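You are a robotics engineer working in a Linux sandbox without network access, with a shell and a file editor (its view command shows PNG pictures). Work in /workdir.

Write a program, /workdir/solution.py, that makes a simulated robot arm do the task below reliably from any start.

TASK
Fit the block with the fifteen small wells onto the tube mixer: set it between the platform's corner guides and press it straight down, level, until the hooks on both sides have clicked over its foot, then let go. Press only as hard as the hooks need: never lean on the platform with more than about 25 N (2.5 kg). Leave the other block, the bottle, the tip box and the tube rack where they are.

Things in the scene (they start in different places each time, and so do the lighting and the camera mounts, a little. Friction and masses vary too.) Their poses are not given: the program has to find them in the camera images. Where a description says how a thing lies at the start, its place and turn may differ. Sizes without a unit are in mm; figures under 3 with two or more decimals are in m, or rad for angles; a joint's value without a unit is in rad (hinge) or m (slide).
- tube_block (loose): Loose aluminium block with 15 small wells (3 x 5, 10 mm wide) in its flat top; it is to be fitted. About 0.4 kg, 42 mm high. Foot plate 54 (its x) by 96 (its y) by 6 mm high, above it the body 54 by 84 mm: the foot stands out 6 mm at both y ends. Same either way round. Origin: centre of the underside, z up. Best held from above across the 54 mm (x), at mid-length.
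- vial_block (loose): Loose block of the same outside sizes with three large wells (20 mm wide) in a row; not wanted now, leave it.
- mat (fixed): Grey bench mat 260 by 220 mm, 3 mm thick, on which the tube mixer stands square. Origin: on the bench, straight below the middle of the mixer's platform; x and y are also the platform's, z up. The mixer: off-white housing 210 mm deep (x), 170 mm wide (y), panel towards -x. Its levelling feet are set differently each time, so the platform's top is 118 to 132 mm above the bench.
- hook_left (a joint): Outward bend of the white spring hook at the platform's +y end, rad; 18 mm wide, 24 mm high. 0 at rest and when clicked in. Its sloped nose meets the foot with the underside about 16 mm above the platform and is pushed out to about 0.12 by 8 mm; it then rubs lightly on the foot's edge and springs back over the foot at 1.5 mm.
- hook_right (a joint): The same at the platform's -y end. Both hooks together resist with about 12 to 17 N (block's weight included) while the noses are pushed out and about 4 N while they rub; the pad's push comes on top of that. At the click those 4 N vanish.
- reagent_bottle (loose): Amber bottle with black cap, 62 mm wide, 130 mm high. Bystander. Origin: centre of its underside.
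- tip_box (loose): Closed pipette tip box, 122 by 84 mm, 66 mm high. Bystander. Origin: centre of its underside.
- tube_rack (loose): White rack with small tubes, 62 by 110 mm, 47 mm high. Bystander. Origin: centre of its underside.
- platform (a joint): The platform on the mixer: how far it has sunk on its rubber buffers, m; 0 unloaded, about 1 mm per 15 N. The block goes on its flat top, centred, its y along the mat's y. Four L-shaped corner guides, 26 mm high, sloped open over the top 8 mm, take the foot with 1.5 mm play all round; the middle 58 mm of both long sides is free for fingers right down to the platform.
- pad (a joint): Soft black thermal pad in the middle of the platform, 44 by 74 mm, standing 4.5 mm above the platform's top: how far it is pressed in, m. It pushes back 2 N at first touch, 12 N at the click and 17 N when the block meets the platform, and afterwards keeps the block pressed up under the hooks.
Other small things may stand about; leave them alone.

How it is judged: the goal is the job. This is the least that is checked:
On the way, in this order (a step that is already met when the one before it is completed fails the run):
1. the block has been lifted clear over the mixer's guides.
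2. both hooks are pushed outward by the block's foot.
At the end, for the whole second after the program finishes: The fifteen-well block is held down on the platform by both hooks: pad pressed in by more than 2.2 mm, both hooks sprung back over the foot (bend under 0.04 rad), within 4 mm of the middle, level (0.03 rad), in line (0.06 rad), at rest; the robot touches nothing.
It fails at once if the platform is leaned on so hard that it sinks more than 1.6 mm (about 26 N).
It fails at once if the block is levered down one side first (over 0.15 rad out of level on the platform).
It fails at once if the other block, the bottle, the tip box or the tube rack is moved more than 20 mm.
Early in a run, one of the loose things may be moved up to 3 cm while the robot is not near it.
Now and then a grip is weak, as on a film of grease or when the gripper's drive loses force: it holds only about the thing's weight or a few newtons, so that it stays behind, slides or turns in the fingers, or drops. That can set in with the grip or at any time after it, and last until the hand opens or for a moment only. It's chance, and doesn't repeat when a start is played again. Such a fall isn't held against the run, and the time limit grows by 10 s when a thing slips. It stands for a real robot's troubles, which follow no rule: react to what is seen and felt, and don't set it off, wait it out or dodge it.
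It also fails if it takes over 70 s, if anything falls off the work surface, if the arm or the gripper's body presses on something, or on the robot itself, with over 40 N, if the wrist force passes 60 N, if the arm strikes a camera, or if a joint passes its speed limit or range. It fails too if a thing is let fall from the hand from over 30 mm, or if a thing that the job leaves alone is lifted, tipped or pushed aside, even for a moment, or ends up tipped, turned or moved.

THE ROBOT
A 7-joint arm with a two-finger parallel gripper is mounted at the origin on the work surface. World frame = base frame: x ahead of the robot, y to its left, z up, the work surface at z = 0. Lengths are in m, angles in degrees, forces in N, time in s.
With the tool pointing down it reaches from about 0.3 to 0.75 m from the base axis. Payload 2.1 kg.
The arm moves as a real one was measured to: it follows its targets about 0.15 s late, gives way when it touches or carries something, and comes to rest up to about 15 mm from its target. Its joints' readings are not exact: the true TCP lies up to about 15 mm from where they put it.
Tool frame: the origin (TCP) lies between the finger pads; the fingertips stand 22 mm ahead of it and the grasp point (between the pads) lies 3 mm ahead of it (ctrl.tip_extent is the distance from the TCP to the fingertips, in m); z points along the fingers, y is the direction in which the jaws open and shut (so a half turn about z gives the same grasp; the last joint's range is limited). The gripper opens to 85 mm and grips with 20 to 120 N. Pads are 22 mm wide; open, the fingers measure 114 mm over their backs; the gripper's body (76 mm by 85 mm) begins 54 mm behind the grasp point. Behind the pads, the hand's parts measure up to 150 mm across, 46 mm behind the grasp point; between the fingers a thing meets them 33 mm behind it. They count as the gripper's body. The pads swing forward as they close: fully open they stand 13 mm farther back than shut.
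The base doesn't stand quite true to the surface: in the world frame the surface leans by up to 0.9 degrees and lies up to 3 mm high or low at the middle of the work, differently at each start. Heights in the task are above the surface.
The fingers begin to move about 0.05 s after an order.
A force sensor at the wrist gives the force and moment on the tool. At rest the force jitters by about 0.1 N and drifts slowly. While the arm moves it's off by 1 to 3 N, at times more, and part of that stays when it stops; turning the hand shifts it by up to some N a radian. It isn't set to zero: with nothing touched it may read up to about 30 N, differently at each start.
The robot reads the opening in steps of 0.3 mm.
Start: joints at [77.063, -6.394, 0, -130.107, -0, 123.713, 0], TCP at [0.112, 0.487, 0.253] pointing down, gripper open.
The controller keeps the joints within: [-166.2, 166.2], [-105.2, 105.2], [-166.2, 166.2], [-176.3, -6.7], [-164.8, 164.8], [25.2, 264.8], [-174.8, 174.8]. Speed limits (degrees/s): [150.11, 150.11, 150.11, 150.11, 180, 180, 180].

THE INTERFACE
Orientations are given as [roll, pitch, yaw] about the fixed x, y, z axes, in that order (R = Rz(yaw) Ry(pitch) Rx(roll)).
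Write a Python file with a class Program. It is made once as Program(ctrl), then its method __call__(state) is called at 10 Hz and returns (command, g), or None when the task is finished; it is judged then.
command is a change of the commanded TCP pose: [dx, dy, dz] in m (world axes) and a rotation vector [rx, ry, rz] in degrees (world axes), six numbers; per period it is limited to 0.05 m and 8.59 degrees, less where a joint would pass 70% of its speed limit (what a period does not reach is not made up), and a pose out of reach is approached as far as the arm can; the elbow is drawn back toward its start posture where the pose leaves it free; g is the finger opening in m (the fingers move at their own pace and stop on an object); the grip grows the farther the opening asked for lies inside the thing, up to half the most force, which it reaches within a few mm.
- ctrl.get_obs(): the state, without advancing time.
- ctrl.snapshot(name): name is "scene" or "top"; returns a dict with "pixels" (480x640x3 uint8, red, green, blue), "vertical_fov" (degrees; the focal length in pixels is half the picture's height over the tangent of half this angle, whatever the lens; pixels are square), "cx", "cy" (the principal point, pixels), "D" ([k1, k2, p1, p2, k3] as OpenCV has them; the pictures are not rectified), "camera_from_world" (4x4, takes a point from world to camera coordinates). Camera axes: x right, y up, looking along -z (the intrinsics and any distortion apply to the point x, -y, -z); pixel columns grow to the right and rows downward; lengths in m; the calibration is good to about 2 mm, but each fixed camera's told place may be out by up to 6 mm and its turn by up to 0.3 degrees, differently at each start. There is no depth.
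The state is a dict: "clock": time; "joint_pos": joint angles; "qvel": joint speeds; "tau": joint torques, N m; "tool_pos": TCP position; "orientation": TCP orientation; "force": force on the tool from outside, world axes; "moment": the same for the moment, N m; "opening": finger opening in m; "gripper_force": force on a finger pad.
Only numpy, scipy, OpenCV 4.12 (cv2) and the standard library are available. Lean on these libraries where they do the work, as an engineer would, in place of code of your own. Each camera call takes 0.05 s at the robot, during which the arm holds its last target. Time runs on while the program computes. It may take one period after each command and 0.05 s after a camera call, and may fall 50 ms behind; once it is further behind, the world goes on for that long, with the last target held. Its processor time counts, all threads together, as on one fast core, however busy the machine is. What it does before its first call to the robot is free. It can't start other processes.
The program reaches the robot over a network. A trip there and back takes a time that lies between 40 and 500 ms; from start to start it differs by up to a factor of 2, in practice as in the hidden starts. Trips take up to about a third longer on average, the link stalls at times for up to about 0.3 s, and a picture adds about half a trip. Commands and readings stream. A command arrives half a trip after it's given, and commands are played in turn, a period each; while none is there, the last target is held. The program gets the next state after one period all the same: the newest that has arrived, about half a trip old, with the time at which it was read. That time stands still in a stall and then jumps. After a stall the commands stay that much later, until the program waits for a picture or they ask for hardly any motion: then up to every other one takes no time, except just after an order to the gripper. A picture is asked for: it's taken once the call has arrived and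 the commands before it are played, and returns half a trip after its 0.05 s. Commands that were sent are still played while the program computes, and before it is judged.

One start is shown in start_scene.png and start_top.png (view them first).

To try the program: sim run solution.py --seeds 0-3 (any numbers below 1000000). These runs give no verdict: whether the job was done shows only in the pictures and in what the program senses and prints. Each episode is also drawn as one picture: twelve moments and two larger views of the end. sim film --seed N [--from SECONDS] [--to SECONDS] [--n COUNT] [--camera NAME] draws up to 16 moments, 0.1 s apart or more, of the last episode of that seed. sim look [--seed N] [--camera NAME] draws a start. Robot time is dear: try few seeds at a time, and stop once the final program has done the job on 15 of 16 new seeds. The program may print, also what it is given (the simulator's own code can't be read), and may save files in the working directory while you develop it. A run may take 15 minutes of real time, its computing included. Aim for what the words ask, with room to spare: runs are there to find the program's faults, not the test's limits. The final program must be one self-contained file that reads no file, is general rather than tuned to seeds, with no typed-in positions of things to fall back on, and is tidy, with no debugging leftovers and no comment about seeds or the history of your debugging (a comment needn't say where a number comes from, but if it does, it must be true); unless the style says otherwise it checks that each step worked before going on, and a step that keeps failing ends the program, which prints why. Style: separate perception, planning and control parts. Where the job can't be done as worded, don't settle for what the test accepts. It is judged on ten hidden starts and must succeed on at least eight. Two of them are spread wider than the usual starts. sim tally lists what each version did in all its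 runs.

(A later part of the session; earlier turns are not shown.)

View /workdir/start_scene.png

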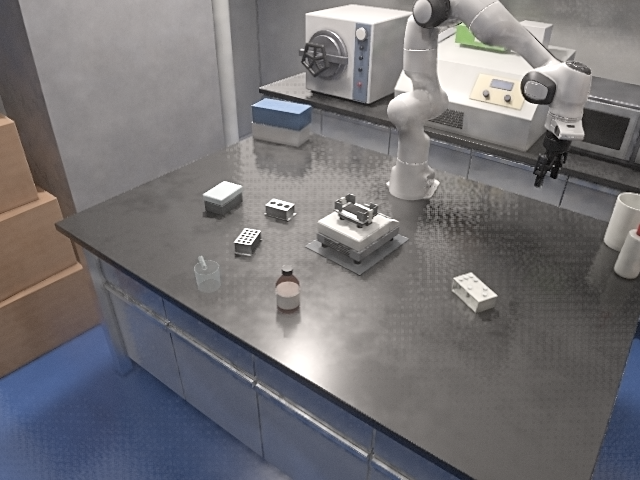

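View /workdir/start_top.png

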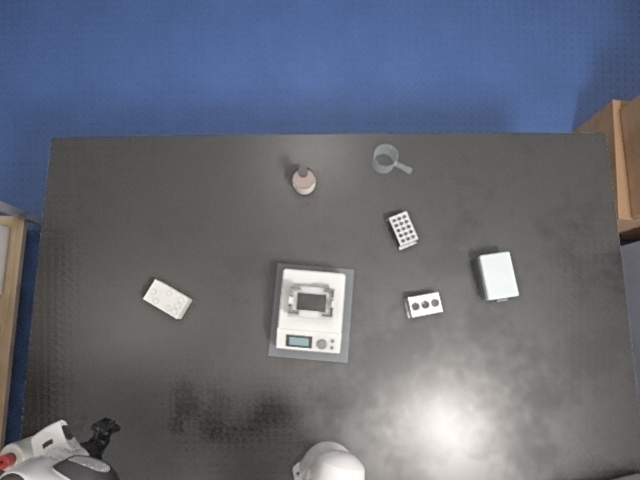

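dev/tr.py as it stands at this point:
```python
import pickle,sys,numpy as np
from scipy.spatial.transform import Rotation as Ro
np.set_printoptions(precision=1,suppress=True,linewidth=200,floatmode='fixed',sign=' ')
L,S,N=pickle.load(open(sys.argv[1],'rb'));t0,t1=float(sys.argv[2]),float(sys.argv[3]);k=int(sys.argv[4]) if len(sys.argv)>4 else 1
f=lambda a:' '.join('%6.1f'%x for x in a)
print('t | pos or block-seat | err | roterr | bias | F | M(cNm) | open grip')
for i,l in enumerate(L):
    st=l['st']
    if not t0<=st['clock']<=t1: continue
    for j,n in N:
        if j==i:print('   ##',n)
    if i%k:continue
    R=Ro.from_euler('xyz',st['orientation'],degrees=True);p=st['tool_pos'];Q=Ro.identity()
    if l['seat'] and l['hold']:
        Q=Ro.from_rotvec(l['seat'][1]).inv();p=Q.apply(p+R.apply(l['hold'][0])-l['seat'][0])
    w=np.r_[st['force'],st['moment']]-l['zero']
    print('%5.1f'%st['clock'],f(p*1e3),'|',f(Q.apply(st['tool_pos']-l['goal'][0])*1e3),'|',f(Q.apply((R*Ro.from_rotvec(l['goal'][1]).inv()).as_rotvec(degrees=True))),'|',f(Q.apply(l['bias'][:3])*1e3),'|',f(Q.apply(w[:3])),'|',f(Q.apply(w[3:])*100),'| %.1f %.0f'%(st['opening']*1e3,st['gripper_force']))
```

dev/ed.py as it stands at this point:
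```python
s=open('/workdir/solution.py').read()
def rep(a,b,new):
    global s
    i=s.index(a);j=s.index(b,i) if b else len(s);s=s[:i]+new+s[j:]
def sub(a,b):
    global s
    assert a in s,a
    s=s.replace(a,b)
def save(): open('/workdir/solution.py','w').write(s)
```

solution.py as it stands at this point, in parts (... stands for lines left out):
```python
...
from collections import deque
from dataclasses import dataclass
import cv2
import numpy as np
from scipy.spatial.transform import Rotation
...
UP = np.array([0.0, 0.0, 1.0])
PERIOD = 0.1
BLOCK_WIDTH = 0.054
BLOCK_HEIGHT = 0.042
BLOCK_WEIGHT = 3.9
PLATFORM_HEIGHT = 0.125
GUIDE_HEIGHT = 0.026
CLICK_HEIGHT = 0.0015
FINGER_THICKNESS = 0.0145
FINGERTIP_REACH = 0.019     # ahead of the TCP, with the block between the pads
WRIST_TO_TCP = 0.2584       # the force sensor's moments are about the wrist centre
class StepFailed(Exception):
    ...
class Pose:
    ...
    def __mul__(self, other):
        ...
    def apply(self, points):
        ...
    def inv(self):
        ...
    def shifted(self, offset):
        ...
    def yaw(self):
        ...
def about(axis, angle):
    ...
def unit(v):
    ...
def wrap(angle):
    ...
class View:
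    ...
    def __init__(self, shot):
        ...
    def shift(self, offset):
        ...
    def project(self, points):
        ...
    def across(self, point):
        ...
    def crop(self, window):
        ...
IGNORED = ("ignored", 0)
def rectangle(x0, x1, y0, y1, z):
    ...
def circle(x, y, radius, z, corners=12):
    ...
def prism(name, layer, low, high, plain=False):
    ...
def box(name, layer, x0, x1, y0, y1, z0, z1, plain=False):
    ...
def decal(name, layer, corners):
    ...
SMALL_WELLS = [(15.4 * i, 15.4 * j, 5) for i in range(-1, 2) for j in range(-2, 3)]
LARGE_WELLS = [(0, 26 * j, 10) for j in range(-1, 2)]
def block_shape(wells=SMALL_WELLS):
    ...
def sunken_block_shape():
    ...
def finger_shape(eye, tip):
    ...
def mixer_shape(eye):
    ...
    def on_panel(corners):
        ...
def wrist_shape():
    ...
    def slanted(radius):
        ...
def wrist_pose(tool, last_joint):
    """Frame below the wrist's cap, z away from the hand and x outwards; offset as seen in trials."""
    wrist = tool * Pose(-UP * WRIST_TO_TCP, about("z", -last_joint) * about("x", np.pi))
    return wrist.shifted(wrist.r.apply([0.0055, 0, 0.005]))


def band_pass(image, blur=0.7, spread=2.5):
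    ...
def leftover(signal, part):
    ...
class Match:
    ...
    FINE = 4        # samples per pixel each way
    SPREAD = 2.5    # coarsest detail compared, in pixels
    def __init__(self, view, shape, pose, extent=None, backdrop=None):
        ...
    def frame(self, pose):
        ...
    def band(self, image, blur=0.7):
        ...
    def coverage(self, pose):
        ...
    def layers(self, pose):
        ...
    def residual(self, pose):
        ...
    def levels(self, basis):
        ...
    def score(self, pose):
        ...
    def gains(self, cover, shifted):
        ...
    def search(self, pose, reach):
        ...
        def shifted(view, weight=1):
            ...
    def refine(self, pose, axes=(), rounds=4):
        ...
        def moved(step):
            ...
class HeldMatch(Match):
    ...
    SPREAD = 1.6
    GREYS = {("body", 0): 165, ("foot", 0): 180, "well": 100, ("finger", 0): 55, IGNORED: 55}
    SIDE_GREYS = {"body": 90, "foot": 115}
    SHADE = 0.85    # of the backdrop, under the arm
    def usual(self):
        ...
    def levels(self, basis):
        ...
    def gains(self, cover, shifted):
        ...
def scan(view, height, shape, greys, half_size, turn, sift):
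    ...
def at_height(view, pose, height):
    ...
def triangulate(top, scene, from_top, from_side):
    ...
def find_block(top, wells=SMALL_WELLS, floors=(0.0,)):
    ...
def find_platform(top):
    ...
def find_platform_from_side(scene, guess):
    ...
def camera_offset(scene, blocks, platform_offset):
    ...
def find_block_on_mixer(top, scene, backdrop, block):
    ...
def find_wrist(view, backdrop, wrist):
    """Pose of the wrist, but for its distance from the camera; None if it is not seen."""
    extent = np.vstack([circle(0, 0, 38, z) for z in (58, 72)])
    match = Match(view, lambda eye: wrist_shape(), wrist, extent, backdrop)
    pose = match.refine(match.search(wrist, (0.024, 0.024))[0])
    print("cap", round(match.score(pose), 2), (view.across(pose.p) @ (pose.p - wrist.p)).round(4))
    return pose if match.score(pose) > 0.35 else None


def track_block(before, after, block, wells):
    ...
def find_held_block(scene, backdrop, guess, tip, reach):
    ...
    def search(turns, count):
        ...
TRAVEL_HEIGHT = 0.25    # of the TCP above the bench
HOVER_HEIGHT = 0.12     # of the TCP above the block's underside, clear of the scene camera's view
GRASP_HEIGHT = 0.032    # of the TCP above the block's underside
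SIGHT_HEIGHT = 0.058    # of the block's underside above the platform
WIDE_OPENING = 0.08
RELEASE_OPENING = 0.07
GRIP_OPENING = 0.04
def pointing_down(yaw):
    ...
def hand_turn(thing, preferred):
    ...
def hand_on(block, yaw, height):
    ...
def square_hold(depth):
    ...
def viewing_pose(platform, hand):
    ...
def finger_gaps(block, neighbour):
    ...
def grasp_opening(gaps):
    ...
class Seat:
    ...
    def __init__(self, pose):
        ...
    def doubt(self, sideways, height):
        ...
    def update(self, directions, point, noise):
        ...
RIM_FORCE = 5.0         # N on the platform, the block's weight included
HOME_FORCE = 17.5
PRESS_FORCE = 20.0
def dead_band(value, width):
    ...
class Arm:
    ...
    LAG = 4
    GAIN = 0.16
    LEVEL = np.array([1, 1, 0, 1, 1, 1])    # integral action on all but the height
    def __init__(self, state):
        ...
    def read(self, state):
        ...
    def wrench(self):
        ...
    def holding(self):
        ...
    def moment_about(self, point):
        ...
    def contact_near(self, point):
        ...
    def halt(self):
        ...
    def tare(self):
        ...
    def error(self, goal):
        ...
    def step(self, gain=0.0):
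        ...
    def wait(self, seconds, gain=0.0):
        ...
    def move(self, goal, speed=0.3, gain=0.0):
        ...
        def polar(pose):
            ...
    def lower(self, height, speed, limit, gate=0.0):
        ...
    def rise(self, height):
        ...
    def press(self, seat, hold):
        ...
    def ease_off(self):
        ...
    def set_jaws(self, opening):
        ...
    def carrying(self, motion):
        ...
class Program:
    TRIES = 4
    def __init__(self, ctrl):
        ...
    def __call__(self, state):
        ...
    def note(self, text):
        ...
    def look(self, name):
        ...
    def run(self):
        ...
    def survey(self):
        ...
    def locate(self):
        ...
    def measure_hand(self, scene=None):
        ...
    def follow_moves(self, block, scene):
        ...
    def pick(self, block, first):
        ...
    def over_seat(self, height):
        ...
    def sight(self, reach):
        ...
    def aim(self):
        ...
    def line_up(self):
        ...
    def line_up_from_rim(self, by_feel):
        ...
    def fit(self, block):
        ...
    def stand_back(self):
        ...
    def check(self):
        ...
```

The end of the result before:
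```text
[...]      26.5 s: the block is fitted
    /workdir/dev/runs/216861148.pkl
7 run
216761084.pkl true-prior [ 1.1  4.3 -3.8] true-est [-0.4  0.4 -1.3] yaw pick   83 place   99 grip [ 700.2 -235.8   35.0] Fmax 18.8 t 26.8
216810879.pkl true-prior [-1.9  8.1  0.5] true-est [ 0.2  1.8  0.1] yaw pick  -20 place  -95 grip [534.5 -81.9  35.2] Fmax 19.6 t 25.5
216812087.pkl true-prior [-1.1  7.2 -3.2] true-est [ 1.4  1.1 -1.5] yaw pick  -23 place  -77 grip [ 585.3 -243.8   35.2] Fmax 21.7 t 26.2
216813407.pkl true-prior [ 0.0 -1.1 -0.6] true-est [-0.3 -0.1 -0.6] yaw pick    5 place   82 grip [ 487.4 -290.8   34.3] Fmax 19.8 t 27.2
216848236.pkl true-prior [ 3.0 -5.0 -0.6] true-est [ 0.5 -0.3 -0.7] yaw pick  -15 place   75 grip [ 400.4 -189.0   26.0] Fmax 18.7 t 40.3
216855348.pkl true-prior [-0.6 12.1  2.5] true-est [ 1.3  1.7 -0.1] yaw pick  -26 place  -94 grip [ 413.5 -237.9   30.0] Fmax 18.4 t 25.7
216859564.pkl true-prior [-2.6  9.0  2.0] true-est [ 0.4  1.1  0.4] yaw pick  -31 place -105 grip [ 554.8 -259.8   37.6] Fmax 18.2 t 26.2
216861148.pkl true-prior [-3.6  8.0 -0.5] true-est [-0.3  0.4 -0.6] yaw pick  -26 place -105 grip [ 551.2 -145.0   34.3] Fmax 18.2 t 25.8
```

```bash
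cd /workdir/dev; cat > reg.py <<'E'
import pickle,glob,re,sys,numpy as np
sys.path.insert(0,'..');from solution import *
np.set_printoptions(precision=1,suppress=True,linewidth=200)
A=[];Y=[];Z=[]
for f in sorted(glob.glob(sys.argv[1])+glob.glob('runs/*.pkl')):
    L,S,N=pickle.load(open(f,'rb'));g=lambda t:[np.array(x.split(),float) for x in re.findall(r'\[([^\]]*)\]',t)]
    pr=[g(t)[0] for i,t in N if t.startswith('prior')];h=[i for i,t in N if t.startswith('home')];gi=[i for i,t in N if t.startswith('gripped')]
    if not(pr and h):continue
    l=L[h[0]];a=Arm(l['st']).pose;p=a.apply(l['hold'][0])+[0,0,.0013];gp=Arm(L[gi[-1]]['st']).pose
    rt=lambda P:np.array([P.p[:2],[-P.p[1],P.p[0]]]).T/np.hypot(*P.p[:2]);xp=a.r.apply([1,0,0])[:2];xg=gp.r.apply([1,0,0])[:2]
    M1=-rt(a);M2=np.outer(xp,xg)@rt(gp);y=(p-pr[-1])[:2]*1e3
    if 'old' in f: y=y-xp*(xg@(gp.p-L[gi[-1]]['goal'][0])[:2])*1e3
    if '/2159' in f:y=y+(M1+M2)@[-5.5,0]*-1
    A.append(np.c_[M1,M2,-a.r.apply([0,1,0])[:2]]);Y.append(y);Z.append((p-pr[-1])[2]*1e3)
A=np.vstack(A);Y=np.concatenate(Y);print(len(Z),'z',np.mean(Z),np.std(Z),'raw',Y.reshape(-1,2).std(0),Y.reshape(-1,2).mean(0))
for n,B in(('shared',A[:,:2]+A[:,2:4]),('separate',A[:,:4]),('+jaw',np.c_[A[:,:2]+A[:,2:4],A[:,4]])):
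    k=np.linalg.lstsq(B,Y,rcond=None)[0];r=Y-B@k;print(n,k,'+-',np.sqrt(np.diag(np.linalg.inv(B.T@B)))*r.std(),r.reshape(-1,2).std(0))
E
mv runs/* old/; python3 reg.py 'old/*'; python3 tr.py old/216848236.pkl 7 13 1 | cut -c1-75,100-200
```

```text
18 z 0.1303654216877345 1.654857271037859 raw [1.2 3.6] [ 0.8 -4.2]
shared [0.7 6.6] +- [0.3 0.6] [1.4 2.4]
separate [ 1.2  7.  -0.1  6.6] +- [0.5 0.7 0.6 1.3] [1.4 2.3]
+jaw [0.7 6.7 0.8] +- [0.3 0.6 0.4] [1.1 2.4]
t | pos or block-seat | err | roterr | bias | F | M(cNm) | open grip
  7.0  395.5 -187.5   97.1 |   -3.6    0.9   18.7 |   -0.2    0.5   -0.3 |  -0.4   -0.1    0.4 |   -1.5    2.5   -0.2 | 80.0 0
  7.1  396.2 -187.3   96.1 |   -2.9    1.1   20.7 |   -0.2    0.4   -0.3 |  -0.2    0.1    0.6 |   -0.2    0.8   -0.6 | 80.0 0
  7.2  396.9 -187.3   93.9 |   -2.2    1.1   21.5 |   -0.1    0.2   -0.2 |  -0.2   -0.3    0.6 |   -0.3    1.5    0.2 | 80.0 0
  7.3  397.3 -187.4   91.2 |   -1.8    0.9   21.9 |   -0.0    0.1   -0.1 |  -0.6   -0.5    0.6 |   -1.5    2.0    0.1 | 80.0 0
  7.4  397.9 -187.7   87.1 |   -1.2    0.7   20.7 |    0.0    0.0   -0.1 |  -0.0    0.2    0.3 |   -1.1    2.1   -0.2 | 80.0 0
  7.5  398.6 -187.8   83.8 |   -0.5    0.6   20.5 |    0.1   -0.0   -0.0 |  -0.4    0.3    0.9 |   -1.8    2.1   -0.6 | 80.0 0
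  7.6  399.3 -188.0   80.8 |    0.2    0.4   20.4 |    0.1   -0.1    0.1 |  -0.3   -0.4    0.4 |   -2.4    2.4    0.7 | 80.0 0
  7.7  399.6 -188.1   79.1 |    0.5    0.3   21.7 |    0.1   -0.1    0.1 |  -0.5   -0.1    0.4 |   -1.1    2.4    0.1 | 80.0 0
  7.8  400.2 -188.4   74.9 |    1.1    0.0   20.6 |    0.2   -0.2    0.1 |  -0.2   -0.2    0.6 |   -2.2    2.1    1.5 | 80.0 0
  7.9  400.5 -188.5   72.0 |    1.4   -0.1   20.6 |    0.2   -0.2    0.2 |  -0.4   -0.4    0.2 |   -1.6    1.9    1.1 | 80.0 0
  8.0  400.7 -188.6   69.0 |    1.6   -0.2   20.6 |    0.2   -0.2    0.2 |  -0.3    0.0    0.7 |   -1.7    2.5   -0.0 | 80.0 0
  8.1  400.8 -188.7   66.0 |    1.7   -0.3   20.6 |    0.2   -0.2    0.2 |  -0.4    0.4    0.8 |   -2.1    2.8   -0.1 | 80.0 0
  8.2  400.8 -188.8   63.2 |    1.7   -0.4   20.9 |    0.2   -0.2    0.2 |  -0.2   -0.1    0.6 |   -1.9    2.2    0.5 | 80.0 0
  8.3  400.8 -188.8   60.5 |    1.7   -0.4   21.1 |    0.1   -0.2    0.2 |  -0.5    0.1    0.1 |   -1.6    3.7   -0.7 | 80.0 0
  8.4  400.7 -188.9   58.2 |    1.6   -0.5   21.9 |    0.1   -0.1    0.2 |  -0.5   -0.3    0.3 |   -2.2    2.3   -0.0 | 80.0 0
  8.5  400.4 -188.9   54.3 |    1.3   -0.5   20.9 |    0.1   -0.1    0.2 |  -0.4   -0.5    0.4 |   -1.2    3.5   -0.4 | 80.0 0
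  8.6  400.2 -188.8   51.3 |    1.1   -0.4   20.9 |    0.1   -0.1    0.2 |  -0.3    0.4    0.6 |   -1.2    3.3    0.1 | 80.0 0
  8.7  400.1 -188.8   49.8 |    1.0   -0.4   22.4 |    0.1   -0.0    0.2 |  -0.5    0.2    0.2 |   -0.5    2.8    0.3 | 80.0 0
  8.7  400.1 -188.8   49.8 |    1.0   -0.4   22.4 |    0.1   -0.0    0.2 |  -0.5    0.2    0.2 |   -0.5    2.8    0.3 | 80.0 0
  8.9  399.4 -188.7   42.6 |    0.3   -0.3   15.2 |    0.0    0.0    0.2 |  -0.2   -0.4    0.5 |   -0.2    2.2    0.1 | 80.0 0
  9.0  399.1 -188.6   39.1 |    0.0   -0.3   11.8 |   -0.0    0.1    0.2 |  -0.0   -0.3    0.3 |   -0.5    2.8    0.7 | 80.0 0
  9.1  398.9 -188.6   36.4 |   -0.2   -0.2    9.1 |   -0.0    0.1    0.2 |  -0.1   -0.0    0.2 |   -2.0    2.2   -0.0 | 80.0 0
  9.2  398.8 -188.5   34.9 |   -0.3   -0.2    7.6 |   -0.0    0.1    0.2 |  -0.0    0.1    0.6 |   -1.0    2.9   -0.2 | 80.0 0
  9.2  398.8 -188.5   34.9 |   -0.3   -0.2    7.6 |   -0.0    0.1    0.2 |  -0.0    0.1    0.6 |   -1.0    2.9   -0.2 | 80.0 0
  9.4  398.7 -188.5   28.7 |   -0.4   -0.1    1.3 |   -0.0    0.1    0.1 |  -0.5    0.2    0.1 |   -0.8    1.9   -0.5 | 80.0 0
  9.5  399.1 -188.6   28.3 |    0.0   -0.3    0.9 |   -0.0    0.1    0.1 |  -0.4   -0.0    0.5 |   -1.2    2.0    0.1 | 80.0 0
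  9.6  399.5 -188.7   28.5 |    0.4   -0.3    1.1 |    0.0    0.0    0.1 |  -0.4   -0.1    0.2 |   -1.7    2.3   -0.5 | 80.0 0
  9.7  399.6 -188.6   28.3 |    0.5   -0.2    1.0 |    0.1    0.0    0.1 |  -0.5   -0.1    0.5 |   -1.9    2.2    0.9 | 80.0 0
  9.8  399.5 -188.5   27.6 |    0.4   -0.1    0.2 |    0.1   -0.0    0.1 |  -0.3   -0.2    0.4 |   -1.7    2.6   -0.0 | 80.0 0
  9.9  399.4 -188.4   26.4 |    0.3   -0.0   -0.9 |    0.1   -0.0    0.1 |  -0.3    0.1    0.4 |   -1.5    1.6    0.3 | 69.8 0
 10.0  399.4 -188.8   25.7 |    0.3   -0.4   -1.6 |    0.1   -0.1    0.0 |  -0.1   -0.2    0.6 |   -2.4    0.5   -0.7 | 56.6 0
 10.1  400.4 -189.2   26.5 |    1.3   -0.8   -0.9 |    0.1   -0.2   -0.0 |   0.4   -0.5   -2.8 |   -4.5  -12.5   -0.1 | 53.2 68
   ## gripped
 10.2  400.4 -189.0   26.0 |    1.3   -0.6   -3.2 |    0.1   -0.2   -0.0 |  -1.4    0.4    4.6 |   -9.0   46.9    2.4 | 53.2 69
 10.3  400.4 -189.0   26.0 |    1.3   -0.6   -8.2 |    0.1   -0.2   -0.0 |  -0.2   -0.4   -0.4 |  -25.1    0.9    1.3 | 53.2 62
 10.4  400.4 -189.0   25.9 |    1.3   -0.6  -15.3 |    0.2   -0.2   -0.1 |  -0.4   -0.3    1.2 |  -30.6    9.2    3.2 | 53.6 37
 10.5  400.4 -189.0   25.9 |    1.3   -0.6  -23.3 |    0.2   -0.2   -0.1 |  -0.7   -0.3    2.4 |  -29.0   19.6    2.9 | 53.6 36
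 10.6  400.4 -189.0   25.9 |    1.3   -0.6  -31.3 |    0.2   -0.2   -0.1 |  -0.9   -0.4    2.6 |  -29.0   24.9    2.4 | 53.6 36
 10.7  400.4 -189.0   25.9 |    1.3   -0.6  -38.3 |    0.2   -0.3   -0.1 |  -0.7   -0.2    2.6 |  -26.3   23.3    1.7 | 53.6 36
 10.8  400.4 -189.0   26.0 |    1.4   -0.6  -43.2 |    0.2   -0.2    0.0 |  -0.4    0.1   -0.8 |  -11.4    8.8   -1.7 | 53.6 36
 10.9  400.6 -189.1   26.1 |    1.5   -0.7  -44.9 |    0.1   -0.2    0.1 |  -0.6    0.1   -2.9 |   -6.0   14.9   -0.1 | 53.6 36
 10.9  400.9 -189.2   26.6 |    1.8   -0.8  -50.5 |    0.1   -0.3    0.2 |  -1.0    0.2   -3.1 |   -0.5   16.7   -0.6 | 53.6 35
 11.1  404.8 -190.3   35.9 |    5.7   -1.9  -57.7 |   -0.2   -0.9    0.6 |  -1.2    0.2   -2.6 |  -12.4   16.0    1.0 | 53.6 25
 11.2  406.4 -190.7   45.9 |    7.3   -2.3  -71.5 |   -0.2   -1.1    0.8 |  -0.2    0.3   -1.7 |   -7.3   10.4   -0.3 | 53.2 35
 11.3  406.9 -190.8   52.9 |    7.8   -2.4  -92.7 |   -0.1   -1.1    0.8 |  -0.0   -0.4   -1.9 |   -7.9   10.1   -0.2 | 52.5 36
   ## the block has slipped out of the hand
 11.4  407.3 -191.8   62.7 |    8.2   -3.4  -83.0 |   -0.1   -1.2    0.9 |   0.4   -0.7    0.4 |   -4.5    3.7    1.3 | 41.0 0
 11.5  407.0 -191.5   67.8 |    7.9   -3.2  -77.9 |   -0.1   -1.3    0.9 |  -0.2    0.3    0.5 |   -1.0    6.8    0.6 | 40.0 0
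 11.6  406.7 -191.1   72.0 |    7.6   -2.7  -73.6 |   -0.1   -1.2    0.9 |  -0.3    0.0   -0.4 |   -0.7    7.6   -0.9 | 40.0 0
 11.7  406.9 -190.8   80.1 |    7.8   -2.4  -65.5 |   -0.1   -1.2    0.9 |  -0.9   -0.8   -1.4 |   -0.2   10.7   -1.0 | 40.0 0
 11.8  408.6 -190.9   96.6 |    9.5   -2.5  -49.0 |   -0.0   -1.3    1.0 |  -0.2   -0.2   -1.3 |    0.1    9.3    0.3 | 40.0 0
 11.9  411.3 -191.5  126.4 |   12.2   -3.1  -19.2 |    0.1   -1.5    1.0 |  -0.3   -0.8    0.5 |   -4.8   -2.1    0.6 | 49.5 0
 12.0  409.9 -190.9  146.5 |   10.8   -2.5    0.8 |    0.1   -1.8    0.9 |  -0.9   -0.4    2.9 |   -2.2    4.7   -0.5 | 63.1 0
 12.1  407.1 -189.9  152.7 |    8.0   -1.6    7.0 |    0.2   -1.8    0.9 |  -0.6   -0.0    2.3 |   -1.3    8.3   -1.2 | 69.8 0
 12.2  402.0 -187.8  148.7 |    2.9    0.6    1.4 |    0.4   -1.2    0.9 |  -0.2   -0.1    0.3 |   -1.0    9.2    0.5 | 69.8 0
 12.3  400.7 -187.1  146.1 |    1.6    1.3   -5.6 |    0.5   -0.9    0.9 |  -0.9    0.0    0.4 |   -1.6    7.9   -0.6 | 69.8 0
 12.4  400.4 -186.9  145.2 |    1.3    1.5  -12.9 |    0.6   -0.8    0.9 |  -0.1    0.0    0.6 |   -3.3    3.6    0.1 | 69.8 0
 12.5  400.4 -186.9  145.1 |    1.3    1.5  -20.5 |    0.6   -0.8    0.9 |  -0.0    0.0    0.7 |   -3.3    4.8    1.1 | 69.8 0
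 12.6  400.3 -187.0  145.1 |    1.2    1.4  -28.5 |    0.6   -0.8    0.9 |  -0.3   -0.1    0.4 |   -1.3    5.7    0.2 | 69.8 0
 12.7  400.3 -187.0  145.1 |    1.2    1.4  -36.1 |    0.5   -0.8    0.9 |   0.0   -0.1    0.6 |   -3.1    4.2   -0.5 | 69.8 0
 12.8  400.4 -187.0  145.2 |    1.3    1.4  -42.4 |    0.5   -0.8    0.9 |  -0.3   -0.0    0.1 |   -1.2    6.5   -0.5 | 69.8 0
 12.9  401.5 -187.5  146.3 |    2.4    0.9  -45.8 |    0.5   -0.9    0.9 |   0.0   -0.2   -0.7 |   -1.8    6.5    0.5 | 69.8 0
 13.0  403.2 -188.2  148.5 |    4.1    0.2  -45.2 |    0.3   -1.2    1.0 |  -0.1   -0.4   -0.4 |   -3.2    4.7    0.8 | 69.8 0
```

```bash
cd /workdir/dev; python3 - <<'E'
from ed import *
sub("[0.0055, 0, 0.005]","[0.0048, -0.0066, 0.005]")
sub("match.search(wrist, (0.024, 0.024))","match.search(wrist, (0.028, 0.028))")
save()
E
cat > fault.py <<'E'

_Q=Program
class Program(_Q):
    n=0;fired=False
    def __call__(s,st):
        r=_Q.__call__(s,st)
        if r is None:return r
        a=s.arm
        if FAULT=='aim' and s.platform_from_side and not s.fired and s.seat and any(t.startswith('sight') for _,t in s._notes):
            s.fired=True;d=s.platform.r.apply(ARG);s.seat.pose=s.seat.pose.shifted(d);a.goal=a.goal.shifted(d);s.d=d;s.n=6
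        if FAULT=='aim':
            if s.n==1:a.goal=Pose(np.r_[s.over_seat(0).p[:2],a.goal.p[2]],a.goal.r)
            s.n-=1;return r
        if s.hold and a.jaws==GRIP_OPENING and not s.fired:
            h=((a.pose*s.hold).p-s.seat.pose.p) if s.seat else None
            if FAULT=='carry':go=h is not None and np.hypot(*h[:2])<ARG
            elif FAULT=='lift':go=a.pose.p[2]>ARG
            else:go=h is not None and np.hypot(*h[:2])<.02 and h[2]<ARG
            if go:s.fired=True;s.n=1000 if FAULT=='weak' else 5;print('FAULT',st['clock'])
        if a.jaws!=GRIP_OPENING:s.n=0
        if s.n>0:s.n-=1;return r[0],(.0531 if FAULT=='weak' else .058)
        return r
E
cat > gof.sh <<'E'
cd /workdir; (cat solution.py dev/wrap.py; echo "FAULT,ARG='$2',$3"; cat dev/fault.py) > dev/logged_$2.py; sim run dev/logged_$2.py --seeds $1 | grep -v "^    side\|printed\|^    platform\|^    cap 0.[5-9]\|^    like\|track\| prior " | sed 's/(forces smoothed.*limit)//'
E
bash gof.sh 20 weak 0.02; bash gof.sh 21 drop 0.045; bash gof.sh 22 aim "[0,0.009,0]"; bash gof.sh 23 carry 0.3
```

```text
seed 20: ran (37.19 s, 1.46 s of it while the program computed)
  peaks : {'wrist_N': 17.57, 'joint_speed': 0.49}
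    block 0.79 0.62 [ 0.6323 -0.2046 -0.0001] 64.6
    block 0.83 0.91 [ 0.5043 -0.2333  0.0001] 15.6
    cap 0.33 [0.0335 0.0094]
      6.3 s: the block is not where it was
    block 0.85 0.89 [ 0.6454 -0.235   0.0001] 64.9
    block 0.83 0.91 [ 0.5043 -0.2333  0.0001] 15.7
    cap 0.42 [ 0.     -0.0004]
     14.7 s: hand [-0.0002  0.004  -0.0007] 0.08 [0.973 0.973]
     18.9 s: gripped
    held 0.64 0.65 1.6
     24.1 s: sight [-0.0016 -0.0038] [0.5975 0.0456 0.1158]
    FAULT 27.3833
     30.8 s: home [-0.     -0.0002 -0.0011] 19.7
    block 0.82 0.78 [0.5915 0.0486 0.1248] 0.9
    on mixer [0.77 0.78] [-1.6 -0.   0. ]
    check [0.     0.0007 0.0028]
     35.7 s: the block is fitted
    /workdir/dev/runs/217002668.pkl
seed 20 drawn, picture: /workdir/pics/film_42_20.png
1 run
seed 21: ran (51.02 s, 2.17 s of it while the program computed)
  peaks : {'wrist_N': 35.87, 'joint_speed': 0.25}
    block 0.76 0.86 [ 0.6695 -0.2591 -0.0003] 81.4
    block 0.83 0.91 [ 0.5099 -0.1995 -0.0001] 14.9
      6.7 s: hand [ 0.0046  0.0106 -0.0047] 0.08 [0.973 0.973]
     11.5 s: gripped
    held 0.46 0.47 -0.8
     17.6 s: sight [-0.0029 -0.0038] [0.508  0.1819 0.1272]
    FAULT 18.6833
     19.5 s: rim [0.0028 0.0017 0.0368] 8.5
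     19.5 s: the block stopped on the guides
     19.6 s: the block has slipped out of the hand
    block 0.85 0.75 [0.5083 0.1948 0.125 ] -13.1
    on mixer [0.37 0.54] [-5.7  1.   0.1]
     25.8 s: hand [-0.0013  0.0119 -0.004 ] 0.08 [1. 1.]
     31.2 s: gripped
    held 0.35 0.54 -8.1
     34.7 s: sight [-0.0052  0.0001] [0.505  0.1783 0.1297]
     34.7 s: the block has turned in the hand; levelling it
    held 0.36 0.36 0.1
     36.7 s: sight [-0.0015  0.0004] [0.5041 0.1794 0.1301]
     45.0 s: home [ 0.0004 -0.0002 -0.0016] 19.5
    block 0.8 0.79 [0.5062 0.19   0.1251] -14.2
    on mixer [0.45 0.81] [-0.4  1.2 -0. ]
    check [0.0003 0.0005 0.0019]
     49.6 s: the block is fitted
    /workdir/dev/runs/217086336.pkl
seed 21 drawn, picture: /workdir/pics/film_43_21.png
1 run
seed 22: ran (35.44 s, 1.91 s of it while the program computed)
  peaks : {'wrist_N': 15.89, 'joint_speed': 0.27}
    block 0.77 0.92 [ 0.522  -0.1461 -0.0002] -45.9
    block 0.85 0.92 [ 0.6404 -0.2097  0.    ] 33.7
      6.5 s: hand [-0.0044  0.0063  0.0013] 0.08 [0.973      0.05488593]
     10.7 s: gripped
    held 0.45 0.46 -0.2
     15.7 s: sight [-0.0001 -0.0014] [0.5949 0.143  0.128 ]
     19.5 s: rim [ 0.0001 -0.0018  0.0245] 5.5
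     19.5 s: the block stopped on the guides
    held 0.51 0.52 -0.5
     20.9 s: sight [0.0084 0.0018] [0.5969 0.144  0.1286]
     28.9 s: home [-0.0026 -0.0004 -0.003 ] 18.7
    block 0.82 0.75 [0.5906 0.1492 0.125 ] 5.2
    on mixer [0.36 0.79] [-0.2  1.7  0. ]
    check [0.0025 0.0017 0.002 ]
     34.0 s: the block is fitted
    /workdir/dev/runs/217142296.pkl
seed 22 drawn, picture: /workdir/pics/film_44_22.png
1 run
seed 23: ran (21.98 s, 1.12 s of it while the program computed)
  peaks : {'wrist_N': 9.88, 'joint_speed': 0.29}
    block 0.81 0.93 [ 0.4023 -0.2941 -0.0002] -21.6
    block 0.76 0.85 [ 0.6339 -0.198   0.0004] 5.7
      5.7 s: hand [-0.0006  0.0041 -0.0019] 0.08 [0.973 0.973]
     10.3 s: gripped
    FAULT 13.4917
     14.4 s: the block has slipped out of the hand
    block 0.47 0.58 [ 0.5641 -0.0503  0.0002] -61.7
     17.3 s: no upright fifteen-well block is to be seen
    block 0.47 0.58 [ 0.5641 -0.0503  0.0002] -61.7
     18.6 s: no upright fifteen-well block is to be seen
    block 0.47 0.58 [ 0.5641 -0.0502  0.0002] -61.5
     19.7 s: no upright fifteen-well block is to be seen
     20.5 s: giving up after 4 tries
    /workdir/dev/runs/217178669.pkl
seed 23 drawn, picture: /workdir/pics/film_45_23.png
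1 run
```

```bash
cd /workdir/dev; python3 tr.py runs/217086336.pkl 18.5 20.6 1 | cut -c1-27,100-200;python3 tr.py runs/217086336.pkl 29.5 33 2 | cut -c1-75,100-200; python3 tr.py runs/217002668.pkl 27 31.5 3 | cut -c1-27,100-200; python3 - <<'E'
import pickle,cv2,numpy as np
A=pickle.load(open('runs/217002668.pkl','rb'))[1];B=pickle.load(open('runs/217178669.pkl','rb'))[1];C=pickle.load(open('runs/217086336.pkl','rb'))[1]
z=lambda s,x,y:cv2.resize(s[2]['pixels'][y:y+160,x:x+200],None,fx=3,fy=3,interpolation=2)
print([s[1] for s in C])
cv2.imwrite('a.png',np.vstack([np.hstack([z(A[1],330,130),z(A[3],330,130),z(A[2],180,150)]),np.hstack([z(B[-1],260,200),z(C[6],180,200),z(C[7],300,150)])])[...,::-1])
E
```

View /workdir/dev/a.png

```text
t | pos or block-seat | err
 18.6   -5.7   -3.8   46.7   0.2   -0.2   -0.2 |    0.2    1.1    0.8 | 53.2 69
 18.7   -4.4   -2.7   44.6  -0.1   -0.1    0.2 |   -1.7    1.8    0.9 | 53.2 69
 18.8   -3.3   -1.7   42.9   0.3   -0.4   -0.4 |   -1.8    2.0    1.3 | 53.2 69
 18.9   -2.3   -0.8   41.2   0.1   -0.3   -0.1 |   -1.8    3.7   -0.8 | 53.2 69
 19.0   -1.4   -0.1   40.1   0.1    0.3    3.1 |   -2.5    5.1   -0.9 | 57.6 0
 19.1    0.4    1.1   40.3   0.3   -0.2    3.9 |   -1.0    5.0    1.2 | 58.0 0
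 19.2    1.3    1.7   40.0   0.4    0.2    3.7 |   -2.0    5.2    0.1 | 58.0 0
 19.3    1.7    2.0   39.0   0.1    0.1    3.6 |   -1.8    5.6    0.3 | 58.0 0
 19.4    2.1    2.2   37.9   0.2   -0.2    4.1 |   -3.2    6.4    0.8 | 58.0 0
   ## rim [0.0028 0.0017 0.
   ## the block stopped on 
 19.5    0.1    0.3   27.2  -3.2   -0.3    8.5 |  -17.1  137.4    1.7 | 50.9 3
   ## the block has slipped
 19.6    2.6    0.9   27.8   1.9   -0.4    7.8 |  -14.4  -21.4   -3.3 | 40.3 4
 19.7    2.8    0.8   27.8   1.0   -1.3    7.2 |  -37.8  -11.1    2.6 | 40.0 2
 19.8    2.9    0.7   27.8   0.6   -0.4    7.4 |  -12.7    4.1    1.1 | 40.0 2
 19.9    3.1    0.9   28.9   0.6    0.2    3.4 |   -2.3    8.2    0.9 | 49.5 0
 20.0    3.1    1.2   30.1   0.7    0.1    3.6 |   -1.2    7.4   -0.4 | 63.1 0
 20.1    3.1    1.2   30.8   0.3    0.1    3.4 |   -2.4    7.5    0.4 | 69.8 0
 20.2    3.1    1.1   30.8   0.2   -0.1    3.5 |   -1.6    8.5    0.3 | 69.8 0
 20.3    3.1    0.9   30.8   0.1   -0.0    3.6 |   -1.8    6.7   -0.2 | 69.8 0
 20.4    3.2    0.9   30.8   0.1   -0.2    3.6 |   -2.6    7.8    0.1 | 69.8 0
 20.5    3.2    0.9   30.8   0.1   -0.2    3.4 |   -1.4    7.5    0.4 | 69.8 0
 20.6    3.2    0.8   31.3   0.5   -0.3    2.8 |   -0.7    6.9    1.6 | 69.8 0
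t | pos or block-seat | err | roterr | bias | F | M(cNm) | open grip
 29.6   -0.9   -1.7   18.7 |    0.2   -0.2   11.0 |   -0.1   -0.1   -0.1 |   0.3   -0.3    0.4 |    2.5   -0.8    1.1 | 80.0 0
 29.9   -1.0   -1.8   14.2 |    0.1   -0.3   10.5 |   -0.1   -0.1   -0.1 |  -0.3    0.2    0.4 |    2.1    0.1   -0.3 | 80.0 0
 30.0   -1.0   -1.8   10.7 |    0.1   -0.3   11.0 |   -0.1   -0.0   -0.1 |  -0.3   -0.3    0.5 |    1.3    0.6    0.5 | 80.0 0
 30.3   -1.0   -1.8    6.2 |    0.1   -0.3    9.5 |   -0.1   -0.0   -0.1 |   0.0    0.2    0.1 |    1.6    0.1    0.5 | 80.0 0
 30.5   -1.0   -1.8    2.2 |    0.2   -0.3    5.5 |   -0.1   -0.1   -0.1 |   0.0   -0.1    0.3 |    1.3    0.6   -0.7 | 80.0 0
 30.6   -0.9   -1.8   -1.0 |    0.2   -0.3    2.3 |   -0.1   -0.1   -0.1 |  -0.3   -0.3    0.1 |    2.0    0.1    0.4 | 80.0 0
 30.9   -0.7   -1.6   -2.5 |    0.4   -0.1    0.9 |   -0.1   -0.1   -0.1 |   0.0    0.0    0.2 |    3.1   -0.5    0.8 | 80.0 0
 31.0   -0.6   -1.5   -2.4 |    0.5   -0.0    0.9 |   -0.1   -0.1   -0.1 |   0.2   -0.0    0.0 |    2.3   -0.2    1.1 | 68.5 0
   ## gripped
 31.2   -1.1   -1.0   -2.7 |    0.0    0.5   -0.8 |   -0.1   -0.1   -0.2 |  -4.1   -1.5    4.8 |  -24.6  117.3   -7.9 | 52.9 68
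 31.5   -1.1   -1.0   -2.7 |    0.0    0.5  -13.4 |   -0.1   -0.1   -0.2 |  -3.9   -1.8    4.8 |  -31.1  113.7   -9.1 | 52.9 68
 31.7   -1.1   -1.0   -2.6 |    0.0    0.5  -30.3 |   -0.1   -0.1   -0.2 |  -3.6   -1.9    4.3 |  -34.1  105.0   -8.7 | 52.9 68
 31.9   -1.0   -0.7   -1.4 |    0.1    0.7  -41.7 |   -0.0   -0.2   -0.2 |  -0.4   -0.1   -7.4 |  -27.4    9.0  -13.1 | 52.9 67
 32.0   -0.9   -0.4   -0.3 |    0.2    1.1  -48.5 |   -0.1   -0.1   -0.1 |   2.7    3.2  -23.3 |    5.4 -106.8  -16.7 | 52.9 67
 32.3   -0.9   -0.2    0.8 |    0.2    1.4  -73.4 |   -0.1    0.0   -0.1 |   6.0    5.6  -36.5 |   24.4 -205.2  -26.8 | 52.9 70
 32.5    0.2    6.8   12.5 |   -0.3    2.8  -76.1 |   -0.5    0.5    0.1 |   2.8    3.8  -35.8 |   -4.1 -137.9  -16.9 | 52.9 70
 32.6    5.9    9.1   49.9 |    5.8    8.3  -38.2 |   -0.1    0.1    0.6 |   2.0    1.5   -3.8 |    9.2  -17.7    0.6 | 52.9 73
 32.9    5.0    8.2   93.4 |    4.5    7.8    7.7 |    0.7   -1.0    0.7 |  -0.6   -0.3   -1.0 |   -5.2    9.2    1.1 | 52.9 73
t | pos or block-seat | err
 27.2    0.5    0.2   21.3   0.3    0.1    0.2 |   -2.5   -5.6   -0.7 | 53.2 68
 27.5    0.3    0.1   19.0   0.2   -0.2    0.3 |   -0.6   -5.3   -0.7 | 53.2 68
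 27.8    0.1    0.1   16.6   0.1   -0.2    0.2 |   -1.8   -6.0   -0.7 | 53.2 68
 28.1   -0.2    0.1   14.3   0.2   -0.1    1.2 |   -2.2   -7.6   -0.8 | 53.2 68
 28.4   -0.5    0.0   12.7   0.0   -0.2    3.2 |   -2.1  -17.2    1.4 | 53.2 68
 28.7   -0.5   -0.0   11.2   0.7   -0.3    5.0 |   -4.8  -25.0    3.2 | 53.2 68
 28.9   -0.5   -0.1   10.2   1.0   -0.3    6.8 |   -6.1  -31.5    3.6 | 53.2 69
 29.3   -0.4   -0.1    8.9   1.4   -0.2    9.4 |   -8.1  -41.0    5.8 | 53.2 69
 29.6   -0.1    0.2    1.9   1.9    0.5    9.5 |   24.1  -44.4   -2.4 | 53.2 69
 29.9   -0.0    0.2    1.8   2.1    0.1   10.2 |    9.8  -44.4   -3.0 | 53.2 69
 30.1    0.0    0.2    0.4   1.7    0.1   10.8 |   40.6  -24.0    2.7 | 53.2 68
 30.5    0.0    0.3   -0.5   3.3    0.3   14.7 |   19.3  -64.9   -1.5 | 53.2 69
   ## home [-0.     -0.0002
 30.8    0.0    0.2   -1.1   5.3    0.4   19.7 |   26.9 -110.2  -10.1 | 53.2 69
 31.1    0.0    0.2   -1.5   5.2    0.5   20.4 |   22.0  -94.8  -17.9 | 53.2 69
 31.4   -0.2    0.1    0.1   3.1    0.5   12.3 |   13.1  -66.1  -14.4 | 53.2 68
['scene', 'top', 'scene', 'top', 'top', 'scene', 'top', 'scene', 'scene', 'top', 'top', 'scene', 'scene', 'top', 'scene']
```

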